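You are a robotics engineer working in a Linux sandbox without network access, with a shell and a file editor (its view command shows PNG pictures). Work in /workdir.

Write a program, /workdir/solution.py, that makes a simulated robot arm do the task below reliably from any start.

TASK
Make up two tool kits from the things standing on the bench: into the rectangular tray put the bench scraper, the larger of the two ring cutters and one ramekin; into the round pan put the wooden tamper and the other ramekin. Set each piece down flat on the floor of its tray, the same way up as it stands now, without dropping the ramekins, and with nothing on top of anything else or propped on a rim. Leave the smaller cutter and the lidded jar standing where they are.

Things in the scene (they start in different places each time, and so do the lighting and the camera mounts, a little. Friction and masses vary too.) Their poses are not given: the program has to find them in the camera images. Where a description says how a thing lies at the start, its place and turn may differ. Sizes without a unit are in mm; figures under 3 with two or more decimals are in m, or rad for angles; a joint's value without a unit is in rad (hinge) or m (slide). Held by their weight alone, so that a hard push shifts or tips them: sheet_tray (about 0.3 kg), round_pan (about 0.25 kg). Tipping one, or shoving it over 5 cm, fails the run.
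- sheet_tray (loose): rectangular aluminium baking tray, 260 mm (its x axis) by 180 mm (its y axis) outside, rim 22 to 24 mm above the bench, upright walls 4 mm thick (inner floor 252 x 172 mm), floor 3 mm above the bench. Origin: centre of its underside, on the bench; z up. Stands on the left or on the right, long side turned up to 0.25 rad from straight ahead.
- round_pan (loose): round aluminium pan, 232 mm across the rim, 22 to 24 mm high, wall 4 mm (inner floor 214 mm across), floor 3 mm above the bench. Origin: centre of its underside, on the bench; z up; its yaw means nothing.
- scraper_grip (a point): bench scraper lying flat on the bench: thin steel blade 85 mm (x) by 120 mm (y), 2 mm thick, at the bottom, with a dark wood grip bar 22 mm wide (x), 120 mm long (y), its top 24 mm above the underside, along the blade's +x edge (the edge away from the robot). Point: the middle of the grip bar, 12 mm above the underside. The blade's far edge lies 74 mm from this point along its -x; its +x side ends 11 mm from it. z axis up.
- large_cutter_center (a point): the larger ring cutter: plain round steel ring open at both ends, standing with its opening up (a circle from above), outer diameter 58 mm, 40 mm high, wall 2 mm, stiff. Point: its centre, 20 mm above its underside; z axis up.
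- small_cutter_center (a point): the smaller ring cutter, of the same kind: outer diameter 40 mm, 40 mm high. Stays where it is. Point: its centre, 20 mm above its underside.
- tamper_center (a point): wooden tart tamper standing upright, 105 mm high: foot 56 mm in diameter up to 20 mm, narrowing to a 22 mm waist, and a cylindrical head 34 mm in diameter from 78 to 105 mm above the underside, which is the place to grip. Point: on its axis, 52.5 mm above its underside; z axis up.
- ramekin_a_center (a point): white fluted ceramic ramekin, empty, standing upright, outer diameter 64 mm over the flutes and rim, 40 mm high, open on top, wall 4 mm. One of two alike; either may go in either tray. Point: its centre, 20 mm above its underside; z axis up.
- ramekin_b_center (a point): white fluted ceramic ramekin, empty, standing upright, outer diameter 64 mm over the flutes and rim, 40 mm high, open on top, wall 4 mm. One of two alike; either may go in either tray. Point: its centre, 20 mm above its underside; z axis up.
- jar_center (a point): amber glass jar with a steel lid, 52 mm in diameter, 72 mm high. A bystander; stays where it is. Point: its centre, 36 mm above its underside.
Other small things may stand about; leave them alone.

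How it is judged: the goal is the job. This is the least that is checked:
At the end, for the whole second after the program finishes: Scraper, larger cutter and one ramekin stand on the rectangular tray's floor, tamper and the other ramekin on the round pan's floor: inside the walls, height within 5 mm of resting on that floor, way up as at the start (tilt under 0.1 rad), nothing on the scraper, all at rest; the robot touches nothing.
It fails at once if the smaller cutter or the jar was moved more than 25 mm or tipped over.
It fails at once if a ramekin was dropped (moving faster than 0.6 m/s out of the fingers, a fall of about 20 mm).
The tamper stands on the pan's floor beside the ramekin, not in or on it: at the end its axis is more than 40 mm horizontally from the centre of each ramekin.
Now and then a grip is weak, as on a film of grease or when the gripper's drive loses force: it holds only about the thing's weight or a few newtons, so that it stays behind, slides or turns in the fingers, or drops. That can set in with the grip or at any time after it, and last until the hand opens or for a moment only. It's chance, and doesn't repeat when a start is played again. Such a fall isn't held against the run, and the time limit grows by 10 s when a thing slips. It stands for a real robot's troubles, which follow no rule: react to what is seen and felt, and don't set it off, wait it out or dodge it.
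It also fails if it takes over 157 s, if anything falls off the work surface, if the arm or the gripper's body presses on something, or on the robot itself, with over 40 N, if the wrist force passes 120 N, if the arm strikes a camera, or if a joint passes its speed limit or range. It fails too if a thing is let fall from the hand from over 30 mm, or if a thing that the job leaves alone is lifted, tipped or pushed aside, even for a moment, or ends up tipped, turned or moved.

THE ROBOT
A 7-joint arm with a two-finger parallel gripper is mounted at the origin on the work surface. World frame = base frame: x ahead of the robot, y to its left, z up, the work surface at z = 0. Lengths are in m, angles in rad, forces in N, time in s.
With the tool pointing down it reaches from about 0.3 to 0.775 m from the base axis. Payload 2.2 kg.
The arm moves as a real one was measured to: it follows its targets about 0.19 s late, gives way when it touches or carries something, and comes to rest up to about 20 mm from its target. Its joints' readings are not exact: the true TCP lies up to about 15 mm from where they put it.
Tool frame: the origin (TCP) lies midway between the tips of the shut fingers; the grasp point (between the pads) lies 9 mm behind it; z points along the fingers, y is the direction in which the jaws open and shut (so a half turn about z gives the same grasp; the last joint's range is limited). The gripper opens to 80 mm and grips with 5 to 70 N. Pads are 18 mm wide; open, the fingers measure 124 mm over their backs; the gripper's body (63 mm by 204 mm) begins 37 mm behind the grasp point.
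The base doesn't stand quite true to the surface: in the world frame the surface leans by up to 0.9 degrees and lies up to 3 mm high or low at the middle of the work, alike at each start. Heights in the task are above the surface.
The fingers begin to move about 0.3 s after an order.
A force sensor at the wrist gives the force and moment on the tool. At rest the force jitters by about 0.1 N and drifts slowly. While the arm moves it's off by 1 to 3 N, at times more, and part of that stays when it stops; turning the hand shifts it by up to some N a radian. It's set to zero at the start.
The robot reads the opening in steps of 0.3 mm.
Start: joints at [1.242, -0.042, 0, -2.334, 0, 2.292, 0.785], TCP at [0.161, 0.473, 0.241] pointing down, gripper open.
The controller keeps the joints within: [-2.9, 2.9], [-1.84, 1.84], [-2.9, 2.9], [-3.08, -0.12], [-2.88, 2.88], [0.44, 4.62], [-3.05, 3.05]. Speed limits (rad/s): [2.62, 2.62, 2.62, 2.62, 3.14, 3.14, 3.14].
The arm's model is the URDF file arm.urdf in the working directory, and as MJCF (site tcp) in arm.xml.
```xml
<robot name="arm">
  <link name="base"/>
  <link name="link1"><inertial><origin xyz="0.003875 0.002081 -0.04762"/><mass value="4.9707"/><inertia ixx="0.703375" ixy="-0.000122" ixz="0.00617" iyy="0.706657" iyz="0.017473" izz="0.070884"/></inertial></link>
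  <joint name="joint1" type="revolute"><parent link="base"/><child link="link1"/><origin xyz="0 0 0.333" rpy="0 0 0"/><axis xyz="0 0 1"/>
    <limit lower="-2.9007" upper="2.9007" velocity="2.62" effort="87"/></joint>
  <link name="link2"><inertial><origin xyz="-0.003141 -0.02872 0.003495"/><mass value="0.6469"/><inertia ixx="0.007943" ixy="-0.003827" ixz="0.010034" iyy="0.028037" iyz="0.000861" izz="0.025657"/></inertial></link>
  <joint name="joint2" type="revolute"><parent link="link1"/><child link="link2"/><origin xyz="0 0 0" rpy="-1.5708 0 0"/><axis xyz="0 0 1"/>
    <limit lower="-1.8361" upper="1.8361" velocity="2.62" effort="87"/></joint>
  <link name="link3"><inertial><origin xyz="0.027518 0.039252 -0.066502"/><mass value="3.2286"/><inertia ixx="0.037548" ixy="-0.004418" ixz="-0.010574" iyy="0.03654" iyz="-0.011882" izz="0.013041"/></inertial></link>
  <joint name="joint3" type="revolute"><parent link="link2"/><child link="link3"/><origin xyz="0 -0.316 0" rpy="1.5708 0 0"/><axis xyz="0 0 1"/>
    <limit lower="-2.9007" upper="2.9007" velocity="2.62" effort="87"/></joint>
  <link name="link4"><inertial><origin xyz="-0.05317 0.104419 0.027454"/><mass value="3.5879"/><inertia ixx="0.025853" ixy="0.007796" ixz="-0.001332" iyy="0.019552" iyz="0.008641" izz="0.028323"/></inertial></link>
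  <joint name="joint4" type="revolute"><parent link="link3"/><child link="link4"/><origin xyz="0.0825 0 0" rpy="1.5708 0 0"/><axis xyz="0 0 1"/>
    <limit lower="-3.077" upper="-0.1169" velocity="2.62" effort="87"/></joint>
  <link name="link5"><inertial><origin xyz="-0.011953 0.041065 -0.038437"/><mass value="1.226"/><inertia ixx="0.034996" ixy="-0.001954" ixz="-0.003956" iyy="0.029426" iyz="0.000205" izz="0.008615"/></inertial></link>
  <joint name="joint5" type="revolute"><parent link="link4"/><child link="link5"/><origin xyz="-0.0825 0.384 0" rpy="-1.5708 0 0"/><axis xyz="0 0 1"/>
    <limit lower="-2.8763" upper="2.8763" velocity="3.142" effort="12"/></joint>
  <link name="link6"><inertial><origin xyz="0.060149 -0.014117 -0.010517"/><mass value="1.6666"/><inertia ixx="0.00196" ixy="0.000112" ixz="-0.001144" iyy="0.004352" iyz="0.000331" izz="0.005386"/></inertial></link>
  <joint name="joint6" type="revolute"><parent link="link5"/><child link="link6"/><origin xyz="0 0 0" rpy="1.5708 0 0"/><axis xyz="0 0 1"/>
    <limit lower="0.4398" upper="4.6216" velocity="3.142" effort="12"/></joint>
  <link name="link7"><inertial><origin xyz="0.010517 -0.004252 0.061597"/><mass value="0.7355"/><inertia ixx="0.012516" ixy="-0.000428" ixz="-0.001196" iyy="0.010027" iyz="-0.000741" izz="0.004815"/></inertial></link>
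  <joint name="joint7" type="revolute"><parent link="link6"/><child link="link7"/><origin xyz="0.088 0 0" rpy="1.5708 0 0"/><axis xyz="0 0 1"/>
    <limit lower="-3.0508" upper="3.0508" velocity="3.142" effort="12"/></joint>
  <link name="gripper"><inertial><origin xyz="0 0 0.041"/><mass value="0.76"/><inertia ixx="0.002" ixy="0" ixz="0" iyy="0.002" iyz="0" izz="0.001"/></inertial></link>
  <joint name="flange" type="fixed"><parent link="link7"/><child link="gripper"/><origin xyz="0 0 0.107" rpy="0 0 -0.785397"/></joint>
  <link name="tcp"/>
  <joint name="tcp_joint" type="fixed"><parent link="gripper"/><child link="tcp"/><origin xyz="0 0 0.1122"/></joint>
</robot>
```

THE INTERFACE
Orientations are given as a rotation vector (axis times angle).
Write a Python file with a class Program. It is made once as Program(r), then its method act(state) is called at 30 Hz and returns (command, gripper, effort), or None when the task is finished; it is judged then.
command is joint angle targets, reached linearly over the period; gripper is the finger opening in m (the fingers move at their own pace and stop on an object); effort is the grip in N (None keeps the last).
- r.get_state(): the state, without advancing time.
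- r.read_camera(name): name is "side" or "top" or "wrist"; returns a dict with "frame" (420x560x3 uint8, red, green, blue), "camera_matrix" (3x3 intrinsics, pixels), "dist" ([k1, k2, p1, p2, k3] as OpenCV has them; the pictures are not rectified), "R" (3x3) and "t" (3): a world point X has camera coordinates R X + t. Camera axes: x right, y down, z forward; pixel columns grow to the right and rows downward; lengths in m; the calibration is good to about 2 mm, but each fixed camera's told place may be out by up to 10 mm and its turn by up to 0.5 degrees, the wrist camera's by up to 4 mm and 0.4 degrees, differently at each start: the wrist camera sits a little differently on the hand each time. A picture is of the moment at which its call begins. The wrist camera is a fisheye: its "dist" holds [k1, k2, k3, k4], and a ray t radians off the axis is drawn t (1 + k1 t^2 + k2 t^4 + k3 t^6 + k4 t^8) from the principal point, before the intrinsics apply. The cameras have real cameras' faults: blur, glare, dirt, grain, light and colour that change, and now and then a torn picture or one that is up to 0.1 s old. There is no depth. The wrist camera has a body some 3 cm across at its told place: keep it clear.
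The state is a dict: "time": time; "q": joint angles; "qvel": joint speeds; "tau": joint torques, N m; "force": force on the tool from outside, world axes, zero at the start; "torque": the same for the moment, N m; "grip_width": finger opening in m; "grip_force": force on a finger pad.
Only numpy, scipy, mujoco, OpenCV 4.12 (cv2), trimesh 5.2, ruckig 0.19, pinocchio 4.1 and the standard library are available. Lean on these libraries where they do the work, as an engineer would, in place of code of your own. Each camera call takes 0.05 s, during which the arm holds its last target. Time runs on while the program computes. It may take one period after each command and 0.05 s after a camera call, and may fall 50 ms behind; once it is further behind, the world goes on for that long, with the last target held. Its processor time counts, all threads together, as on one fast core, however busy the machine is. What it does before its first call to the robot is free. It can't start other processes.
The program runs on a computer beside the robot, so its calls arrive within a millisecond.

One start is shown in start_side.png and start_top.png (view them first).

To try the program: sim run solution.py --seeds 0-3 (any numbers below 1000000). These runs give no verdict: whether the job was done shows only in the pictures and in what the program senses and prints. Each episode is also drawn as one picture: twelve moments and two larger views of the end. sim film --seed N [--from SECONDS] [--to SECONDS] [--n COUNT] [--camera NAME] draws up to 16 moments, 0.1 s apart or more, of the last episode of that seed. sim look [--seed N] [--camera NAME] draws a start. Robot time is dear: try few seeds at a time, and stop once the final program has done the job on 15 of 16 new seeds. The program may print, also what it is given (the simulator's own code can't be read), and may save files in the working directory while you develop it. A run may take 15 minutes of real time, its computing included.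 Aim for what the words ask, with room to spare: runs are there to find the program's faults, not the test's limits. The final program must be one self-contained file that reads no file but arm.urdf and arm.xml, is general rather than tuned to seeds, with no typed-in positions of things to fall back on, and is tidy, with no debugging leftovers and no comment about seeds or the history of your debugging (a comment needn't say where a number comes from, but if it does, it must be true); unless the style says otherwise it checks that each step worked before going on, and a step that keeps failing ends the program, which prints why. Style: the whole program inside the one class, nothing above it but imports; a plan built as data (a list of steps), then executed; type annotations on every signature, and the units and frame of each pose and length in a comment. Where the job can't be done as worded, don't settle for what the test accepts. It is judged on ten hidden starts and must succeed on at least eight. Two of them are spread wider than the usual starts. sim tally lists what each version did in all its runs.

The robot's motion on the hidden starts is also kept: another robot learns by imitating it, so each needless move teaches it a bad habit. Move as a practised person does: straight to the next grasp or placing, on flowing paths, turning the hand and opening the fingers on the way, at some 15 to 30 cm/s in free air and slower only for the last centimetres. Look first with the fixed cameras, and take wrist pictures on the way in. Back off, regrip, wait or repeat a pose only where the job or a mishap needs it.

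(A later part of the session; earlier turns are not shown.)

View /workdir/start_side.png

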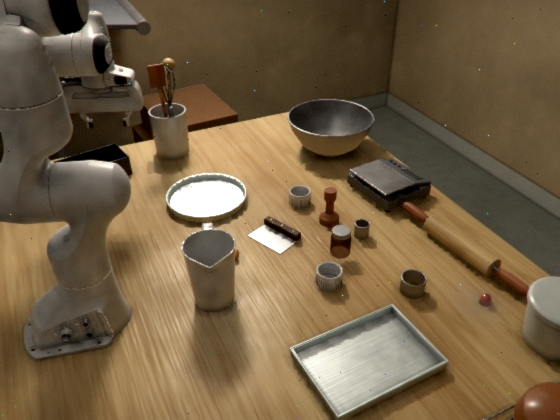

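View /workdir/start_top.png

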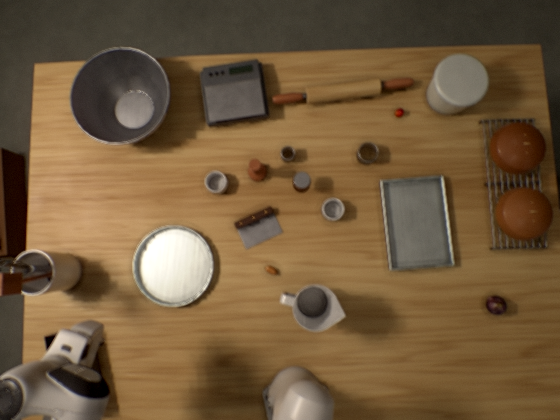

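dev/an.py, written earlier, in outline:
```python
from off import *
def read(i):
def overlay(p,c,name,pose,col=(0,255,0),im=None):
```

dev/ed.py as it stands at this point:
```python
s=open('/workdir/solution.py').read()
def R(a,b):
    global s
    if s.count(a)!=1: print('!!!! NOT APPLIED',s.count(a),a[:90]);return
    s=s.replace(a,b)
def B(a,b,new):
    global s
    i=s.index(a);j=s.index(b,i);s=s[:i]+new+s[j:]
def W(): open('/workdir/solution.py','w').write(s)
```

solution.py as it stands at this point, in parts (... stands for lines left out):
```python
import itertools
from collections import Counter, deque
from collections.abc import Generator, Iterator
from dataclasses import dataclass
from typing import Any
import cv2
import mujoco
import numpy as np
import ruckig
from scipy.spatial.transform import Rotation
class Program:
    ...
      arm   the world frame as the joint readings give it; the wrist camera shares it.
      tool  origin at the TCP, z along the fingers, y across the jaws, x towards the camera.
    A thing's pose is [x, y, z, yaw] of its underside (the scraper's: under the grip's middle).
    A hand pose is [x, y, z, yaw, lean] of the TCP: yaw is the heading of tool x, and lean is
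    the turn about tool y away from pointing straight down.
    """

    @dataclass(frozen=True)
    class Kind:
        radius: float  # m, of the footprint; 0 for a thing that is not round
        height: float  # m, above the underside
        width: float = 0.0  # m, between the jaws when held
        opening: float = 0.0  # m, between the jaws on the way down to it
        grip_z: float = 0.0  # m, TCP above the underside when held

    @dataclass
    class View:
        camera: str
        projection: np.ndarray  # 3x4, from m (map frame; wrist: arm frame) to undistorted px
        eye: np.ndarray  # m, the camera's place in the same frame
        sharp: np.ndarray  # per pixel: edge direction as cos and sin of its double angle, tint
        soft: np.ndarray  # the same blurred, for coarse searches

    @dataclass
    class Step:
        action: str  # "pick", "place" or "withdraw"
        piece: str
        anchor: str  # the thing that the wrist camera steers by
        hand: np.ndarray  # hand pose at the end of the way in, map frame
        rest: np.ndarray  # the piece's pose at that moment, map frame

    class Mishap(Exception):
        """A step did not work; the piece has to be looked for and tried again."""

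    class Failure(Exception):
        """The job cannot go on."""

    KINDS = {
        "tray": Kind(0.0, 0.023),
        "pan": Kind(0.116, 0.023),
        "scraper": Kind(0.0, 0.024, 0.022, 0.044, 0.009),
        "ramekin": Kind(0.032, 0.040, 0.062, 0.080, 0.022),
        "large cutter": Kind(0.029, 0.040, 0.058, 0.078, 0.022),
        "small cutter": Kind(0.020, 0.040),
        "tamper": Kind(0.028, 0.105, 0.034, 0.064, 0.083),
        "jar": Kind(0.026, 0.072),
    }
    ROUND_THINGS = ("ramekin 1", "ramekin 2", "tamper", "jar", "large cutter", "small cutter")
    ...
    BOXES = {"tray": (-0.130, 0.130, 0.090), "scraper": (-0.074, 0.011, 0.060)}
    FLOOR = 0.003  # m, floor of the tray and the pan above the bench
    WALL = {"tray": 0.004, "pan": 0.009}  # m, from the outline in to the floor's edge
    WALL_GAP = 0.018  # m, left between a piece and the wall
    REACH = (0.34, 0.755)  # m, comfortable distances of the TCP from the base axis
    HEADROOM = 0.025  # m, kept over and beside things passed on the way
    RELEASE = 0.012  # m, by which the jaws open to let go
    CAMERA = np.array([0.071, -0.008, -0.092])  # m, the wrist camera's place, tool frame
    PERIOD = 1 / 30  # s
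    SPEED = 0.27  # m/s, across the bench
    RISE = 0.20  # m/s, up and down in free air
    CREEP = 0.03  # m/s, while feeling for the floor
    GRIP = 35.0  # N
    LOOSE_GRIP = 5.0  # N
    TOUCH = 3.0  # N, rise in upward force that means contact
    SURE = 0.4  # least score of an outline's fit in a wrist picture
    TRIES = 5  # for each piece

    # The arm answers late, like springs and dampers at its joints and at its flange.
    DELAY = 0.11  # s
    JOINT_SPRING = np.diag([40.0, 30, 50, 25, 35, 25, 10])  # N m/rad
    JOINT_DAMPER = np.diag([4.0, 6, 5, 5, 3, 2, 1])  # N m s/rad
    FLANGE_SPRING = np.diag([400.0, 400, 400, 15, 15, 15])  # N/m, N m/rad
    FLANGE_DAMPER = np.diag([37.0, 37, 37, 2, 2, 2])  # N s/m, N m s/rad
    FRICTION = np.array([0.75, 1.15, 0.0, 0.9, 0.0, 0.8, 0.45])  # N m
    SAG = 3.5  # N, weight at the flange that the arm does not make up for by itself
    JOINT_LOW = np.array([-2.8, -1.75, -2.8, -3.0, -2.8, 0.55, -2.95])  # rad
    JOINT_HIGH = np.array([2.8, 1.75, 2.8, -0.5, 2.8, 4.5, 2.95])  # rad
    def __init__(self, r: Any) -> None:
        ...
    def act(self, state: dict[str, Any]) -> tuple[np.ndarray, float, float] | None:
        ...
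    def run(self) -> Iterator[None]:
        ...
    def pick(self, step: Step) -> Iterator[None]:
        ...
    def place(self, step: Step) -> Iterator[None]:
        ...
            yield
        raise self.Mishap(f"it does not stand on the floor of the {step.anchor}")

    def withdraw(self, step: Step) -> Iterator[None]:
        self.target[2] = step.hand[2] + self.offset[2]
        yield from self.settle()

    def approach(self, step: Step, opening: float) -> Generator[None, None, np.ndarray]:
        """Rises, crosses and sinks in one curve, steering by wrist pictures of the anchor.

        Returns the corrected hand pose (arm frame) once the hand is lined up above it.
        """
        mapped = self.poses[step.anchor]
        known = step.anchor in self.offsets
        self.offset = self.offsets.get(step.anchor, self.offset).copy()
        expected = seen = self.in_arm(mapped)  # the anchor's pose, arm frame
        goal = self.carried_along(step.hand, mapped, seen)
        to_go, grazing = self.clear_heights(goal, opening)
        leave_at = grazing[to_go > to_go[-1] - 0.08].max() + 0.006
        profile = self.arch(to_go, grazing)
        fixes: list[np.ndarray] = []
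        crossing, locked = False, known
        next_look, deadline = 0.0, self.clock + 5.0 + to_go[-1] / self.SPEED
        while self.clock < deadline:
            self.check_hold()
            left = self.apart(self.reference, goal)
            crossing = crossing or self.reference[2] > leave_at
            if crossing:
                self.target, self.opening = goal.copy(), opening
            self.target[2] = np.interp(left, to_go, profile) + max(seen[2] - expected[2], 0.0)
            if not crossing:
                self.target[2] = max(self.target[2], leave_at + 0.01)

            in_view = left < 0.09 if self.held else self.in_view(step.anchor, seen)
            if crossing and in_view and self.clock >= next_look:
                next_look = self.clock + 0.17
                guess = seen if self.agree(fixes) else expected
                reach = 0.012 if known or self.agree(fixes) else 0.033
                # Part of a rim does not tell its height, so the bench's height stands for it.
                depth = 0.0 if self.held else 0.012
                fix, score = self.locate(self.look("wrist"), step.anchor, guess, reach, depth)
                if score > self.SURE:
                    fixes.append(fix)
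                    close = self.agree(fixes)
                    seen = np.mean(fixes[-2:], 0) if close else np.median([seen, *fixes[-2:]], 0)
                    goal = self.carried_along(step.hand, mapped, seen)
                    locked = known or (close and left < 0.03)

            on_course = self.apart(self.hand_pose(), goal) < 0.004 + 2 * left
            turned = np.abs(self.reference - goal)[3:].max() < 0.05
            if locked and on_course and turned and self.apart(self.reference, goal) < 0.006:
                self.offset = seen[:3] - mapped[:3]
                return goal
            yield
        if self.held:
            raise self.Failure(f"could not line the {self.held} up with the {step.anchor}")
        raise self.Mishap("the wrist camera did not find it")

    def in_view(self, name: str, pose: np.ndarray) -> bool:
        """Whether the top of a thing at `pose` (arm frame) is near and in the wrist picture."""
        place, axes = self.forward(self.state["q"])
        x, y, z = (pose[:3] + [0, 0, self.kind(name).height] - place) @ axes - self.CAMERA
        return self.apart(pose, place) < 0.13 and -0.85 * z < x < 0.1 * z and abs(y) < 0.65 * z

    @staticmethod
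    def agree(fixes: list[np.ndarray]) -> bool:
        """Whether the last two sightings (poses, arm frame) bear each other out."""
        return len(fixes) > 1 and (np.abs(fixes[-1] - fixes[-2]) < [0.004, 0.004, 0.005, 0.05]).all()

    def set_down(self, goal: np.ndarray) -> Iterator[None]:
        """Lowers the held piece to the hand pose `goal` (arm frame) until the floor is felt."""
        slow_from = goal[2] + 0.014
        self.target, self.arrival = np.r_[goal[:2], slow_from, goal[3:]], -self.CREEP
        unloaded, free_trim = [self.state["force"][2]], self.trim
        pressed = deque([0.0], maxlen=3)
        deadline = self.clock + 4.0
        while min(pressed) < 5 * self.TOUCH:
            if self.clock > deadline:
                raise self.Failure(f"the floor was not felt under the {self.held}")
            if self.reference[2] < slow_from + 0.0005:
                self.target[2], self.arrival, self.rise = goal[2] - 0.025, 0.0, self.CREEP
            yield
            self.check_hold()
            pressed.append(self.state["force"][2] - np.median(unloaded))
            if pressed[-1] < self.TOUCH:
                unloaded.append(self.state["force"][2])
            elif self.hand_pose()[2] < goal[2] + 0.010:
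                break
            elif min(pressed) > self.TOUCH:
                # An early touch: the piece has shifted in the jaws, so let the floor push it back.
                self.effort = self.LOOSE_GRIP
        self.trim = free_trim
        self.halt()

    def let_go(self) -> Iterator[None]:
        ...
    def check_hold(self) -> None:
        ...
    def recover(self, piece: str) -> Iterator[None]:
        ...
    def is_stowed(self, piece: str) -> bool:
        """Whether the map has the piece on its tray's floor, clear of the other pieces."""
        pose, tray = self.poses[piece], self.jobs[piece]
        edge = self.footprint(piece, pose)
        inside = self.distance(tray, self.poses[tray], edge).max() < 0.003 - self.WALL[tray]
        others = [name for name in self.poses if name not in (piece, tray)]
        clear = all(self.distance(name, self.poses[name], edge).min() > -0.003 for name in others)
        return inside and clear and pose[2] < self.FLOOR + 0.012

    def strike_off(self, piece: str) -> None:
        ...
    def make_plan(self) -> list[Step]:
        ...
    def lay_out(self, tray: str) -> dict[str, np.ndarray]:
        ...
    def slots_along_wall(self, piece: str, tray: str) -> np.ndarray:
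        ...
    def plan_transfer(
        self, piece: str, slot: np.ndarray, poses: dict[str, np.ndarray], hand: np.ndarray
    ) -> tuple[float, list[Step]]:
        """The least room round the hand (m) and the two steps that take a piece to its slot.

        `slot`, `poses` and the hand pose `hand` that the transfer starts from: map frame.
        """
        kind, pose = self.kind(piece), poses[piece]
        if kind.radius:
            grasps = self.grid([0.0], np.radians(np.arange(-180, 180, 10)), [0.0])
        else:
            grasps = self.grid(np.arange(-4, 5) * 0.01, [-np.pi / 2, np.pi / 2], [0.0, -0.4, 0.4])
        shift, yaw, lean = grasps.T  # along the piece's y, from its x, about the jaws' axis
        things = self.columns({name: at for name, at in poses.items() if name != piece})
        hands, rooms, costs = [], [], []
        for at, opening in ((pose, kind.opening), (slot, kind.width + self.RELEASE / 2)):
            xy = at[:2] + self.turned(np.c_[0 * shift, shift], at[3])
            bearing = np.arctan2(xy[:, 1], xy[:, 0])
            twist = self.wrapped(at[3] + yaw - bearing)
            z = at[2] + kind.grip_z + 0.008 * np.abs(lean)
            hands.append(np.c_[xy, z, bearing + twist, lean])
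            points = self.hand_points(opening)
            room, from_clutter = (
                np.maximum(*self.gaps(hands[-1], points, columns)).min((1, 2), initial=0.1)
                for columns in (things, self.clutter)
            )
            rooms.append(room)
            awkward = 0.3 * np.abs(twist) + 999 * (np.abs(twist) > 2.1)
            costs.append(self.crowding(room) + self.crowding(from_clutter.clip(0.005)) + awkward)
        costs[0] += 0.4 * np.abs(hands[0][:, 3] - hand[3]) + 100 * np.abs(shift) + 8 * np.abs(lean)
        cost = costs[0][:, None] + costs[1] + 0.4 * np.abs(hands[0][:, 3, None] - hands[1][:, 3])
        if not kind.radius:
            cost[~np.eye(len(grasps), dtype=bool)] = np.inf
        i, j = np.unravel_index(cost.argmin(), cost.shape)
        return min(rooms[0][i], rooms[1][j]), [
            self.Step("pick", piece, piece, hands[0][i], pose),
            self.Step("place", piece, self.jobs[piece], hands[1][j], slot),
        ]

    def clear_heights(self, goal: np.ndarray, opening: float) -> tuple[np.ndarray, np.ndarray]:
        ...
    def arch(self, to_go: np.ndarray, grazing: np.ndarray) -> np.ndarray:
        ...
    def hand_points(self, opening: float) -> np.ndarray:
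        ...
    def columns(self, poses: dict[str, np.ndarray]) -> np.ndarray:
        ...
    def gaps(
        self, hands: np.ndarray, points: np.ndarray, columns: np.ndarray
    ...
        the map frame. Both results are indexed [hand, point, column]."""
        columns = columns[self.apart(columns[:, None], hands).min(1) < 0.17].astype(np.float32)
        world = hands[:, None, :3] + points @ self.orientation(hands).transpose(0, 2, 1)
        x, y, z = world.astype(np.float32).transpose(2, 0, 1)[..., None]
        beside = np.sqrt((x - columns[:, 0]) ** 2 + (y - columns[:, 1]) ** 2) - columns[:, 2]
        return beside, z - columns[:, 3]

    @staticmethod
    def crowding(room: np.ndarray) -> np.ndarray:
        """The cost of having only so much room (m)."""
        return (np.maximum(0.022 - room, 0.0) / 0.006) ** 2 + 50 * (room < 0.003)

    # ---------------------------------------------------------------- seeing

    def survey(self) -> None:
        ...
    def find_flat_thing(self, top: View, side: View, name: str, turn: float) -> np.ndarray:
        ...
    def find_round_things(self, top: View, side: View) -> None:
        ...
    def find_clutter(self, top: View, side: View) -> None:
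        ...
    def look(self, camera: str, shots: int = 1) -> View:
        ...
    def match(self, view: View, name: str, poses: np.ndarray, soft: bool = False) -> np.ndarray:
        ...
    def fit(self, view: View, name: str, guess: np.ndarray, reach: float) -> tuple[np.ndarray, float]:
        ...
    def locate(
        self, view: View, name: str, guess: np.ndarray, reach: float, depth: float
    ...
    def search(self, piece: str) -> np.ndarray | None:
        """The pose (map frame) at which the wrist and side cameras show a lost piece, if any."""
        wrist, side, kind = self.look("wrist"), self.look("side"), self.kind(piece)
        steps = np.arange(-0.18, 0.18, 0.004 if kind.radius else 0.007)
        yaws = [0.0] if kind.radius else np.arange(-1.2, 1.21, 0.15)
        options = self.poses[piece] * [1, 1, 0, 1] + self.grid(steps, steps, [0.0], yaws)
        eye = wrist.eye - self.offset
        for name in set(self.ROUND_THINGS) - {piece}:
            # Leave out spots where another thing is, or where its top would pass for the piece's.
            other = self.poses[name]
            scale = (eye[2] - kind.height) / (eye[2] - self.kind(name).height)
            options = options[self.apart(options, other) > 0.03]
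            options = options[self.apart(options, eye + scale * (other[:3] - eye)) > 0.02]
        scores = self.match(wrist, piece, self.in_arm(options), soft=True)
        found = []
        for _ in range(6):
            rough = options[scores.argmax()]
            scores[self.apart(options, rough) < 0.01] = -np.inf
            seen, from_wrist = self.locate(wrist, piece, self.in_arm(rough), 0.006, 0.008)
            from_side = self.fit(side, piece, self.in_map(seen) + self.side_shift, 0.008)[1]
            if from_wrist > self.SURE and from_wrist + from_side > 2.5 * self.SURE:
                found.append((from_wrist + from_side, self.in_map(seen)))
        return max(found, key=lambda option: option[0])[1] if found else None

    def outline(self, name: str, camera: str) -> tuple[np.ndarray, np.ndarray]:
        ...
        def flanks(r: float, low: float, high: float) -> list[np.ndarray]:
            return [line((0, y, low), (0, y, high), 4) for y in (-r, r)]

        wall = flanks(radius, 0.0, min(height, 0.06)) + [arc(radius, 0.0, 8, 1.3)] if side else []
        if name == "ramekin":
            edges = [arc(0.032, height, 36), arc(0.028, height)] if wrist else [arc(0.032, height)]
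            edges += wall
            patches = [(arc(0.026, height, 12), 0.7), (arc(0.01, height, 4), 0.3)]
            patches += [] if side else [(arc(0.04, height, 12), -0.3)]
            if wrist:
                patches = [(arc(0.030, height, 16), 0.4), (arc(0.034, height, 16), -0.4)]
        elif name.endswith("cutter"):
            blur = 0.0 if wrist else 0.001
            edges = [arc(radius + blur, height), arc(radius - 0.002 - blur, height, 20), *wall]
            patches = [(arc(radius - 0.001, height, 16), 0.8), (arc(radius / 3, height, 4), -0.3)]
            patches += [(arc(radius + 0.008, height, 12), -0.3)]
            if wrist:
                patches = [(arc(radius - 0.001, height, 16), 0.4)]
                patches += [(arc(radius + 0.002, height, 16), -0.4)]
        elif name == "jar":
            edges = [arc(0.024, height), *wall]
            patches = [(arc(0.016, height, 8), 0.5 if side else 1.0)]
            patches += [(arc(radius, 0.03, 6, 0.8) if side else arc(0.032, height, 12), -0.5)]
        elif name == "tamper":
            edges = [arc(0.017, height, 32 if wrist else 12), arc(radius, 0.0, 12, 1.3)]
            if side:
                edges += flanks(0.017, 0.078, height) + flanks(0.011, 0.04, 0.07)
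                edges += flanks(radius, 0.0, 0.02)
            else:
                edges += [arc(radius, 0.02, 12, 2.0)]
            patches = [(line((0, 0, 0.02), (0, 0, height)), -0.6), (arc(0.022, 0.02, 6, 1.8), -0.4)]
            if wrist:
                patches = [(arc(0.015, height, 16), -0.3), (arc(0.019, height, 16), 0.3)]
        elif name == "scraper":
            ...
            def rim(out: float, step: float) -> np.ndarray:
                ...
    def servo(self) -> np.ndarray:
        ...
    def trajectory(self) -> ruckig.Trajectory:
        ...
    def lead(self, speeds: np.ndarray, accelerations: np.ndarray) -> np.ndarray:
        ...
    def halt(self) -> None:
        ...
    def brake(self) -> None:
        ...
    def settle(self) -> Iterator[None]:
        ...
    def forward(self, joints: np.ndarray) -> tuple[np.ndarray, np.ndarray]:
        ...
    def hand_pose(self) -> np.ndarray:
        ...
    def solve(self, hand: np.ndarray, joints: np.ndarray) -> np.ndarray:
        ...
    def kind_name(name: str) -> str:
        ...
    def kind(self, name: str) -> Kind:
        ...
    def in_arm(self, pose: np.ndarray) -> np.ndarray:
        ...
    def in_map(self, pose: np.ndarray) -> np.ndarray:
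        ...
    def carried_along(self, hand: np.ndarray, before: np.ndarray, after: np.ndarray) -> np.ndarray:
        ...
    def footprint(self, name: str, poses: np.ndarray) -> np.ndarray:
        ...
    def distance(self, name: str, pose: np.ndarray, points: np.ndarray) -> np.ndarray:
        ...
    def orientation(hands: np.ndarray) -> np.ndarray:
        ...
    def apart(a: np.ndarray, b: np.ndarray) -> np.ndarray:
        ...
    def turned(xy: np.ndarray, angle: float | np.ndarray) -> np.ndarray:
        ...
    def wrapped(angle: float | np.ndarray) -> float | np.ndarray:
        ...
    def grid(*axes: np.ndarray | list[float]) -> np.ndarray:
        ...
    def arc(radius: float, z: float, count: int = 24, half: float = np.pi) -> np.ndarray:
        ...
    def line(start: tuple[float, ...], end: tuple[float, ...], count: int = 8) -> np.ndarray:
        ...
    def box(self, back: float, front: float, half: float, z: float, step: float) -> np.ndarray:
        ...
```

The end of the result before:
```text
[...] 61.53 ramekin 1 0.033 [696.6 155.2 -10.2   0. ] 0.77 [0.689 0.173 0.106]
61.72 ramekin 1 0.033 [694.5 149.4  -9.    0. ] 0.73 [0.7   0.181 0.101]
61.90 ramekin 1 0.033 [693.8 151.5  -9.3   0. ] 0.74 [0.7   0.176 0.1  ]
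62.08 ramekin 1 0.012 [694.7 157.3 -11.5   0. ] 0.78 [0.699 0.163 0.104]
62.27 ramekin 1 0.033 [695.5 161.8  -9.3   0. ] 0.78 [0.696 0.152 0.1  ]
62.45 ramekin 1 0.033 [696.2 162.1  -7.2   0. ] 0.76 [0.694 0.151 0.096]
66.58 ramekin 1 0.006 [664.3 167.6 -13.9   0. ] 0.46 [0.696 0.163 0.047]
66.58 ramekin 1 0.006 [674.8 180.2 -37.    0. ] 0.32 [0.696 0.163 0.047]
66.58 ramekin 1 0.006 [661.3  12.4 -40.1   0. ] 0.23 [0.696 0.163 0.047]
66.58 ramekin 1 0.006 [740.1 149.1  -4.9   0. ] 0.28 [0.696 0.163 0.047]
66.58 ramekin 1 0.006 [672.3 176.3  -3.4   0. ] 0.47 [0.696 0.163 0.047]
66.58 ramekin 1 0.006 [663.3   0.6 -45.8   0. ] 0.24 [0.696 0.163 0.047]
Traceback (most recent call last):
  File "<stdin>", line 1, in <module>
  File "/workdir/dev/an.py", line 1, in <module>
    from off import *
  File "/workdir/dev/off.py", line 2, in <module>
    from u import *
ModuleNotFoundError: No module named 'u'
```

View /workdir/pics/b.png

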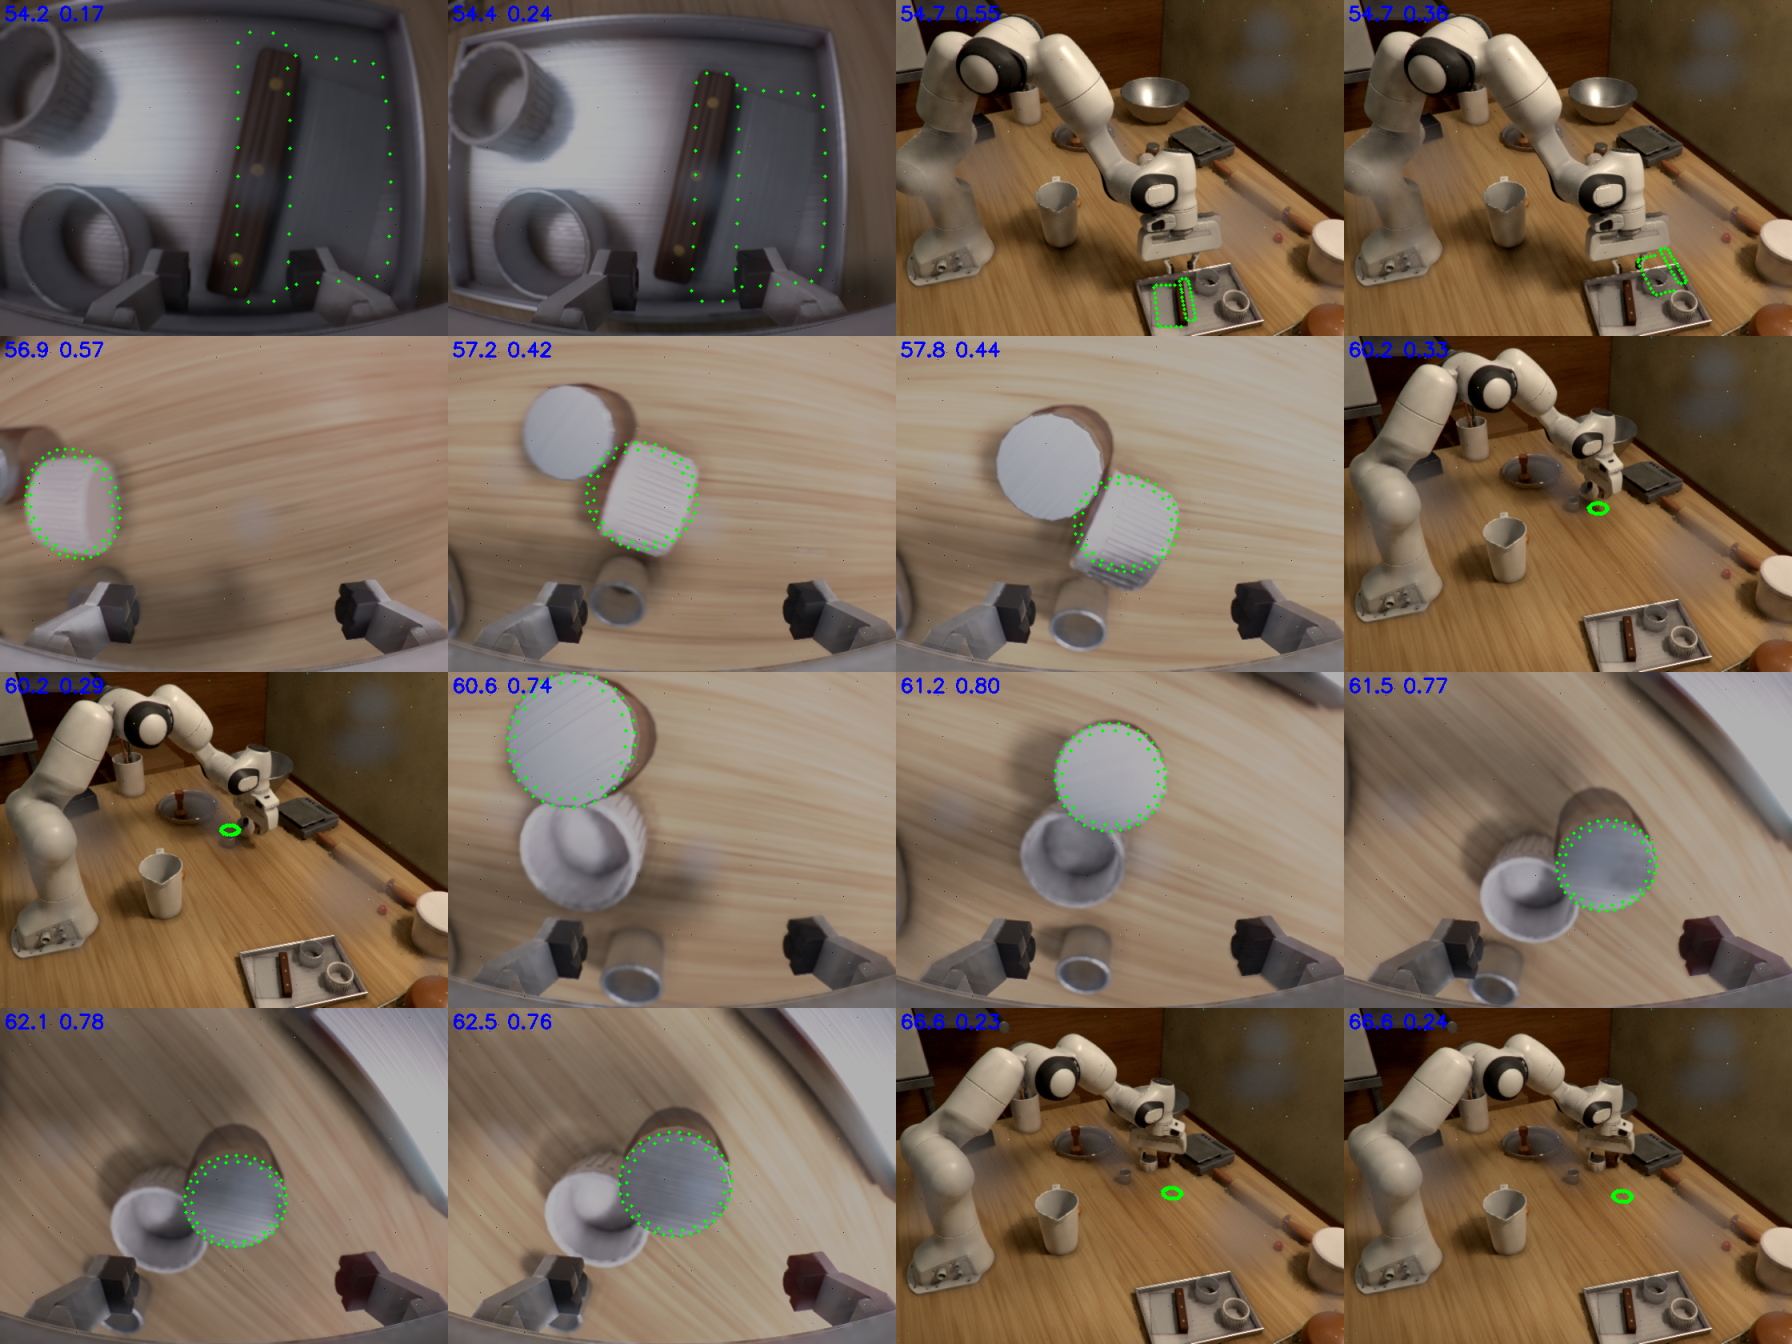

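```bash
cd /workdir/dev; cat > t2.py <<'E'
from an import *
L=read(15)
for l in L:
    if l[0]=='tick' and (44.9<l[1]['time']<44.95 or 53.4<l[1]['time']<53.45): print(l[1]['q'],l[2],l[4])
from collections import defaultdict
S=defaultdict(list)
for i in range(12):
    L=read(i);F=[l for l in L if l[0]=='fix']
    for a,b in zip(F,F[1:]+[None]):
        if b is None or b[6]-a[6]>.5: S[(a[1].rstrip(' 12'),'held' if a[5] else 'check' if abs(a[2][1])>.27 else 'pick')].append(a[4][1])
for k,v in sorted(S.items()): print(k,np.sort(v).round(2))
p=Program(Fake(load(0)))
for lean in [0,.4,-.4]:
  for r in [.4,.5,.65]:
    o=[]
    for tw in [-2.1,-1.8,-1.57,-1.2,1.2,1.57,2.1]:
        q=np.array([0,0,0,-2.3,0,2.3,.785])
        for u in np.linspace(0,1,30): q=p.solve(np.array([r,0,.02,tw*u,lean*u]),q)
        o.append(q[6])
    print(lean,r,np.array(o))
E
python3 t2.py
```

```text
[ 0.528  0.479 -0.    -2.313 -0.8    2.573  2.937] [ 0.43   0.214  0.013 -1.205  0.4  ] [ 0.429  0.214  0.014 -0.918  0.385]
[ 0.528  0.479 -0.    -2.313 -0.8    2.573  2.937] [ 0.43   0.214  0.013 -1.205  0.4  ] [ 0.429  0.214  0.014 -0.918  0.385]
[-0.67   0.599  0.    -2.069 -0.914  2.682  2.735] [ 0.455 -0.379  0.026 -1.789  0.4  ] [ 0.455 -0.379  0.029 -1.792  0.4  ]
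('large cutter', 'check') [0.43 0.44 0.44 0.44 0.46 0.56 0.65 0.68 0.83]
('large cutter', 'pick') [0.53 0.63 0.65 1.02 1.03 1.05 1.06 1.09 1.12 1.12 1.15 1.17 1.2  1.22 1.25]
('pan', 'held') [0.33 0.4  0.52 0.55 0.55 0.57 0.58 0.59 0.59 0.62 0.63 0.66 0.68 0.69 0.7  0.71 0.74 0.75 0.76 0.82 0.82 0.86 0.91 0.98]
('ramekin', 'check') [0.4  0.4  0.41 0.41 0.41 0.42 0.43 0.45 0.46 0.46 0.46 0.48 0.48 0.49 0.51 0.53 0.56 0.56 0.58 0.58 0.6 ]
('ramekin', 'pick') [0.41 0.42 0.45 0.48 0.69 0.75 0.78 0.8  0.82 0.82 0.86 0.86 0.87 0.92 0.93 0.94 0.94 0.96 0.96 0.96 0.97 0.98 0.98 0.98 0.98 0.99 0.99 1.01 1.02 1.07 1.11]
('scraper', 'check') [0.42 0.44 0.47 0.51 0.52 0.53 0.54 0.55 0.59]
('scraper', 'pick') [0.43 0.53 0.56 0.68 0.69 0.73 0.77 0.79 0.84 0.85 0.86 0.87 0.9  0.91 1.06]
('tamper', 'check') [0.62 0.66 0.71 0.73 0.83 0.84 0.85 0.88 0.89]
('tamper', 'pick') [0.45 0.51 0.54 0.54 0.56 0.56 0.58 0.61 0.62 0.67 0.72 0.73 0.83 0.91 0.92]
('tray', 'held') [0.34 0.36 0.38 0.48 0.49 0.5  0.52 0.52 0.52 0.54 0.55 0.56 0.56 0.57 0.57 0.58 0.6  0.6  0.64 0.65 0.66 0.68 0.7  0.71 0.73 0.73 0.76 0.87 0.88 0.9  0.91 0.92 0.99 1.   1.06 1.1 ]
0 0.4 [ 2.885  2.585  2.355  1.985 -0.415 -0.785 -1.315]
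0 0.5 [ 2.885  2.585  2.355  1.985 -0.415 -0.785 -1.315]
0 0.65 [ 2.885  2.585  2.355  1.985 -0.415 -0.785 -1.315]
0.4 0.4 [ 2.95   2.95   2.95   2.95  -1.752 -1.804 -1.94 ]
0.4 0.5 [ 2.95  2.95  2.95  2.95 -1.47 -1.59 -1.81]
0.4 0.65 [ 2.95   2.95   2.894  2.674 -1.103 -1.324 -1.645]
-0.4 0.4 [1.4   1.374 1.338 1.25  0.321 0.233 0.171]
-0.4 0.5 [ 1.713  1.629  1.551  1.403  0.168  0.02  -0.142]
-0.4 0.65 [ 2.136  1.953  1.817  1.595 -0.024 -0.246 -0.565]
```

```bash
cd /workdir/dev; python3 - <<'E'
from ed import *
import ed
B("    def approach(","    def in_view(",'''    def approach(self, step: Step, opening: float) -> Generator[None, None, np.ndarray]:
        """Rises, crosses and sinks in one curve, steering by wrist pictures of the anchor.

        Returns the corrected hand pose (arm frame) once the hand is lined up above it.
        """
        mapped, known = self.poses[step.anchor], step.anchor in self.offsets
        self.offset = self.offsets.get(step.anchor, self.offset).copy()
        expected = self.in_arm(mapped)
        track = self.Track(step.anchor, expected, expected, 0.012 if known else 0.033)
        goal = self.carried_along(step.hand, mapped, track.pose)
        to_go, grazing = self.clear_heights(goal, opening)
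        leave_at = grazing[to_go > to_go[-1] - 0.08].max() + 0.006
        profile = self.arch(to_go, grazing)
        crossing, locked, hovered, next_look = False, known, 0.0, 0.0
        deadline = self.clock + 6.0 + to_go[-1] / self.SPEED
        while self.clock < deadline and hovered < 2.0:
            self.check_hold()
            left = self.apart(self.reference, goal)
            crossing = crossing or self.reference[2] > leave_at
            in_view = left < 0.09 if self.held else self.in_view(step.anchor, track.pose)
            if crossing and in_view and self.clock >= next_look:
                next_look = self.clock + 0.17
                self.sight(track)
                locked = known or (track.steady and left < 0.03)
                goal = self.carried_along(step.hand, mapped, track.pose)
                left = self.apart(self.reference, goal)

            if crossing:
                self.target, self.opening = goal.copy(), opening
            self.target[2] = np.interp(left, to_go, profile) + max(track.pose[2] - expected[2], 0.0)
            if not crossing:
                self.target[2] = max(self.target[2], leave_at + 0.01)

            hand = self.hand_pose()
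            turned = np.abs(hand - goal)[3:].max() < 0.1
            if left < 0.006 and self.apart(hand, goal) < 0.004 + 2 * left and turned:
                hovered += self.PERIOD
                # A tray leaves room enough for the best guess, and the result is checked.
                if locked or (self.held and hovered > 0.7):
                    self.offset = track.pose[:3] - mapped[:3]
                    return goal
            yield
        if self.held:
            raise self.Failure(f"could not bring the {self.held} over the {step.anchor}")
        raise self.Mishap("could not line the hand up with it")

    def sight(self, track: Track) -> None:
        """Improves a track with one wrist picture."""
        guess, reach = (track.pose, 0.012) if track.steady else (track.expected, track.reach)
        # Part of a tray's rim does not tell its height, so the bench's height stands for it.
        depth, sure = (0.0, 0.45) if track.name in self.WALL else (0.012, self.SURE)
        fix, score = self.locate(self.look("wrist"), track.name, guess, reach, depth)
        if score < sure:
            return
        if track.last is not None:
            track.steady = (np.abs(fix - track.last) < [0.004, 0.004, 0.005, 0.05]).all()
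            fixes = [track.last, fix] if track.steady else [track.pose, track.last, fix]
        else:
            fixes = [track.pose, fix]
        track.pose, track.last = np.median(fixes, axis=0), fix

''')
B("    @staticmethod\n    def agree(","    def set_down(","")
R("    class Mishap(",'''    @dataclass
    class Track:
        name: str  # of the thing being followed with the wrist camera
        expected: np.ndarray  # its pose before any picture, arm frame
        pose: np.ndarray  # its pose as now believed, arm frame
        reach: float  # m, how far from `expected` it may be
        last: np.ndarray | None = None  # its pose in the last good picture, arm frame
        steady: bool = False  # the last two good pictures agree

    class Mishap(''')
R("SURE = 0.4","SURE = 0.35")
R("awkward = 0.3 * np.abs(twist) + 999 * (np.abs(twist) > 2.1)","""# Leaning with the camera uppermost winds the last joint further towards its stop.
            wound_up = (twist > 2.1) | (twist * (1 + 2 * lean.clip(0)) < -2.1)
            awkward = 0.3 * np.abs(twist) + 999 * wound_up""")
R("        return inside and clear and pose[2] < self.FLOOR + 0.012\n","        return inside and clear\n")
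R("on its tray's floor, clear of","inside its tray's walls and clear of")
B("            seen, from_wrist = self.locate(wrist","        return max(found",'''            seen, from_wrist = self.locate(wrist, piece, self.in_arm(rough), 0.006, 0.0)
            pose = self.in_map(seen)
            from_side = self.fit(side, piece, pose + self.side_shift, 0.008)[1]
            if from_wrist > 0.5 and (from_side > 0.5 or self.apart(pose, self.poses[piece]) < 0.03):
                found.append((from_wrist + from_side, pose))
''')
R('''            else:
                edges += [arc(radius, 0.02, 12, 2.0)]
''','''            else:
                edges += [arc(radius, 0.02, 12, 2.0)]
            if wrist:
                edges += flanks(0.017, 0.078, height)
''')
R('''            if wrist:
                edges += flanks(0.017, 0.078, height)
''','')
R('''            if wrist:
                patches = [(arc(0.015, height, 16), -0.3)''','''            if wrist:
                edges += flanks(0.017, 0.078, height)
                patches = [(arc(0.015, height, 16), -0.3)''')
W()
E
cat > t3.py <<'E'
from an import *
p=Program(Fake(load(0)))
for i in range(1,12):
    o=[]
    for l in read(i):
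        if l[0]=='pic': pic=l
        if l[0]=='fix' and l[1]=='tamper' and l[6]<6:
            p.robot.d={'wrist':[pic[3]]};r=p.locate(p.look('wrist'),'tamper',l[2],l[3],.012);o.append('%.2f>%.2f %s'%(l[4][1],r[1],((r[0]-l[4][0])[:3]*1e3).round()))
    print(i,o[-3:])
E
python3 t3.py; sed -n '/def run/,/# ------.*planning/p' ../solution.py; awk 'length>100{print FILENAME":"FNR": "length}' ../solution.py
```

```text
1 ['0.42>0.45 [ 0.  0. -0.]', '0.42>0.40 [-0. -0. -0.]', '0.54>0.50 [-0.  0. -0.]']
2 ['0.69>0.70 [-0. -0. -0.]', '0.61>0.61 [-0. -0. -1.]', '0.58>0.57 [-0.  0. -0.]']
3 ['0.62>0.62 [1. 0. 1.]', '0.55>0.55 [-0.  0. -0.]', '0.61>0.62 [0. 0. 1.]']
4 ['0.47>0.49 [0. 0. 0.]', '0.51>0.51 [0. 1. 2.]', '0.56>0.57 [0. 0. 0.]']
5 ['0.56>0.56 [ 0. -0. -1.]', '0.47>0.45 [-0. -0. -0.]', '0.56>0.55 [-0.  0.  0.]']
6 ['0.65>0.67 [ 0. -1. -1.]', '0.62>0.62 [-0. -0. -1.]', '0.67>0.69 [-0.  0.  0.]']
7 ['0.47>0.51 [-0.  1.  1.]', '0.42>0.44 [-0.  1.  1.]', '0.45>0.45 [-0. -0. -0.]']
8 ['0.49>0.52 [0. 0. 1.]', '0.52>0.55 [3. 3. 5.]', '0.54>0.58 [-1.  1. -1.]']
9 ['0.56>0.61 [-0. -0. -0.]', '0.52>0.54 [3. 1. 3.]', '0.51>0.54 [1. 0. 1.]']
10 ['0.62>0.64 [0. 0. 0.]', '0.69>0.72 [0. 0. 0.]', '0.72>0.75 [0. 0. 0.]']
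11 ['0.61>0.65 [ 0. -1. -1.]', '0.66>0.69 [-0. -0. -1.]', '0.62>0.63 [-2.  1. -3.]']
    def run(self) -> Iterator[None]:
        """Surveys, plans and executes; each yield lets one control period pass."""
        self.survey()
        nearer, farther = sorted(
            ("ramekin 1", "ramekin 2"),
            key=lambda name: self.apart(self.poses[name], self.poses["pan"]),
        )
        self.jobs = {"tamper": "pan", nearer: "pan"}
        self.jobs |= {farther: "tray", "large cutter": "tray", "scraper": "tray"}
        actions = {"pick": self.pick, "place": self.place, "withdraw": self.withdraw}
        mishaps: Counter[str] = Counter()
        plan = self.make_plan()
        yield
        while plan:
            step = plan.pop(0)
            try:
                yield from actions[step.action](step)
            except self.Mishap as reason:
                print(f"{self.clock:.1f} s, {step.action} {step.piece}: {reason}.")
                mishaps[step.piece] += 1
                if mishaps[step.piece] >= self.TRIES:
                    raise self.Failure(f"the {step.piece} failed {self.TRIES} times") from reason
                yield from self.recover(step.piece)
                plan = self.make_plan()
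                yield
        print(f"Both kits are made up after {self.clock:.1f} s.")

    def pick(self, step: Step) -> Iterator[None]:
        kind = self.kind(step.piece)
        goal = yield from self.approach(step, kind.opening)
        self.target = goal
        rest_force = self.state["force"][2]
        while self.reference[2] > goal[2] + 0.006:
            if self.state["force"][2] > rest_force + 3 * self.TOUCH:
                self.halt()
                raise self.Mishap("the fingers met something on the way down")
            yield
        self.opening, self.effort = 0.0, self.GRIP
        deadline = self.clock + 2.0
        widths = deque([kind.opening], maxlen=3)
        while self.clock < deadline and (np.ptp(widths) > 0.0005 or widths[-1] > kind.width + 0.005):
            yield
            widths.append(self.state["grip_width"])
        if abs(widths[-1] - kind.width) > 0.005:
            raise self.Mishap(f"the jaws stopped at {widths[-1] * 1000:.0f} mm")
        self.held = step.piece

    def place(self, step: Step) -> Iterator[None]:
        goal = yield from self.approach(step, 0.0)
        yield from self.set_down(goal)
        touched = self.reference[2]
        if abs(touched - goal[2]) < 0.01:
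            self.offset[2] += touched - goal[2]
        self.offsets[step.anchor] = self.offset.copy()
        yield from self.let_go()
        self.poses[step.piece] = step.rest
        self.target[2] += 0.06
        while self.reference[2] < touched + 0.03:
            yield
        for _ in range(4):
            view = self.look("wrist")
            seen, score = self.locate(view, step.piece, self.in_arm(step.rest), 0.012, 0.0)
            if score > self.SURE:
                self.poses[step.piece] = self.in_map(seen)
                if self.is_stowed(step.piece):
                    self.strike_off(step.piece)
                    return
            yield
        raise self.Mishap(f"it does not stand on the floor of the {step.anchor}")

    def withdraw(self, step: Step) -> Iterator[None]:
        self.target[2] = step.hand[2] + self.offset[2]
        yield from self.settle()

    def approach(self, step: Step, opening: float) -> Generator[None, None, np.ndarray]:
        """Rises, crosses and sinks in one curve, steering by wrist pictures of the anchor.

        Returns the corrected hand pose (arm frame) once the hand is lined up above it.
        """
        mapped, known = self.poses[step.anchor], step.anchor in self.offsets
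        self.offset = self.offsets.get(step.anchor, self.offset).copy()
        expected = self.in_arm(mapped)
        track = self.Track(step.anchor, expected, expected, 0.012 if known else 0.033)
        goal = self.carried_along(step.hand, mapped, track.pose)
        to_go, grazing = self.clear_heights(goal, opening)
        leave_at = grazing[to_go > to_go[-1] - 0.08].max() + 0.006
        profile = self.arch(to_go, grazing)
        crossing, locked, hovered, next_look = False, known, 0.0, 0.0
        deadline = self.clock + 6.0 + to_go[-1] / self.SPEED
        while self.clock < deadline and hovered < 2.0:
            self.check_hold()
            left = self.apart(self.reference, goal)
            crossing = crossing or self.reference[2] > leave_at
            in_view = left < 0.09 if self.held else self.in_view(step.anchor, track.pose)
            if crossing and in_view and self.clock >= next_look:
                next_look = self.clock + 0.17
                self.sight(track)
                locked = known or (track.steady and left < 0.03)
                goal = self.carried_along(step.hand, mapped, track.pose)
                left = self.apart(self.reference, goal)

            if crossing:
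                self.target, self.opening = goal.copy(), opening
            self.target[2] = np.interp(left, to_go, profile) + max(track.pose[2] - expected[2], 0.0)
            if not crossing:
                self.target[2] = max(self.target[2], leave_at + 0.01)

            hand = self.hand_pose()
            turned = np.abs(hand - goal)[3:].max() < 0.1
            if left < 0.006 and self.apart(hand, goal) < 0.004 + 2 * left and turned:
                hovered += self.PERIOD
                # A tray leaves room enough for the best guess, and the result is checked.
                if locked or (self.held and hovered > 0.7):
                    self.offset = track.pose[:3] - mapped[:3]
                    return goal
            yield
        if self.held:
            raise self.Failure(f"could not bring the {self.held} over the {step.anchor}")
        raise self.Mishap("could not line the hand up with it")

    def sight(self, track: Track) -> None:
        """Improves a track with one wrist picture."""
        guess, reach = (track.pose, 0.012) if track.steady else (track.expected, track.reach)
        # Part of a tray's rim does not tell its height, so the bench's height stands for it.
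        depth, sure = (0.0, 0.45) if track.name in self.WALL else (0.012, self.SURE)
        fix, score = self.locate(self.look("wrist"), track.name, guess, reach, depth)
        if score < sure:
            return
        if track.last is not None:
            track.steady = (np.abs(fix - track.last) < [0.004, 0.004, 0.005, 0.05]).all()
            fixes = [track.last, fix] if track.steady else [track.pose, track.last, fix]
        else:
            fixes = [track.pose, fix]
        track.pose, track.last = np.median(fixes, axis=0), fix

    def in_view(self, name: str, pose: np.ndarray) -> bool:
        """Whether the top of a thing at `pose` (arm frame) is near and in the wrist picture."""
        place, axes = self.forward(self.state["q"])
        x, y, z = (pose[:3] + [0, 0, self.kind(name).height] - place) @ axes - self.CAMERA
        return self.apart(pose, place) < 0.13 and -0.85 * z < x < 0.1 * z and abs(y) < 0.65 * z

    def set_down(self, goal: np.ndarray) -> Iterator[None]:
        """Lowers the held piece to the hand pose `goal` (arm frame) until the floor is felt."""
        slow_from = goal[2] + 0.014
        self.target, self.arrival = np.r_[goal[:2], slow_from, goal[3:]], -self.CREEP
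        unloaded, free_trim = [self.state["force"][2]], self.trim
        pressed = deque([0.0], maxlen=3)
        deadline = self.clock + 4.0
        while min(pressed) < 5 * self.TOUCH:
            if self.clock > deadline:
                raise self.Failure(f"the floor was not felt under the {self.held}")
            if self.reference[2] < slow_from + 0.0005:
                self.target[2], self.arrival, self.rise = goal[2] - 0.025, 0.0, self.CREEP
            yield
            self.check_hold()
            pressed.append(self.state["force"][2] - np.median(unloaded))
            if pressed[-1] < self.TOUCH:
                unloaded.append(self.state["force"][2])
            elif self.hand_pose()[2] < goal[2] + 0.010:
                break
            elif min(pressed) > self.TOUCH:
                # An early touch: the piece has shifted in the jaws, so let the floor push it back.
                self.effort = self.LOOSE_GRIP
        self.trim = free_trim
        self.halt()

    def let_go(self) -> Iterator[None]:
        self.held = None
        width = self.state["grip_width"]
        self.opening = min(width + self.RELEASE, 0.08)
        deadline = self.clock + 2.0
        while self.state["grip_width"] < min(width + 0.003, 0.078):
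            if self.clock > deadline:
                raise self.Failure("the jaws do not open")
            yield

    def check_hold(self) -> None:
        if self.held and self.state["grip_width"] < self.kind(self.held).width - 0.008:
            self.poses[self.held][:2] = self.in_map(self.hand_pose()[:4])[:2]
            self.held = None
            raise self.Mishap("it slipped out of the jaws")

    def recover(self, piece: str) -> Iterator[None]:
        """Finds a piece again: from where the hand is, and failing that from higher up."""
        self.brake()
        self.opening, self.effort = self.kind(piece).opening, self.GRIP
        for height in (self.kind(piece).height + 0.035, 0.2, 0.28):
            self.target[2] = max(self.target[2], height + self.offset[2])
            yield from self.settle()
            pose = self.search(piece)
            if pose is not None:
                self.poses[piece] = pose
                last_one = list(self.jobs.values()).count(self.jobs[piece]) == 1
                if self.is_stowed(piece) and (last_one or self.apart(pose, self.slots[piece]) < 0.015):
                    self.strike_off(piece)
                return
        raise self.Failure(f"the {piece} is not to be seen standing upright")

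    def is_stowed(self, piece: str) -> bool:
        """Whether the map has the piece inside its tray's walls and clear of the other pieces."""
        pose, tray = self.poses[piece], self.jobs[piece]
        edge = self.footprint(piece, pose)
        inside = self.distance(tray, self.poses[tray], edge).max() < 0.003 - self.WALL[tray]
        others = [name for name in self.poses if name not in (piece, tray)]
        clear = all(self.distance(name, self.poses[name], edge).min() > -0.003 for name in others)
        return inside and clear

    def strike_off(self, piece: str) -> None:
        self.poses[piece][2] = self.FLOOR
        del self.jobs[piece]

    # ---------------------------------------------------------------- planning
../solution.py:200: 101
../solution.py:353: 103
../solution.py:410: 101
../solution.py:489: 103
../solution.py:681: 102
../solution.py:854: 102
../solution.py:891: 101
```

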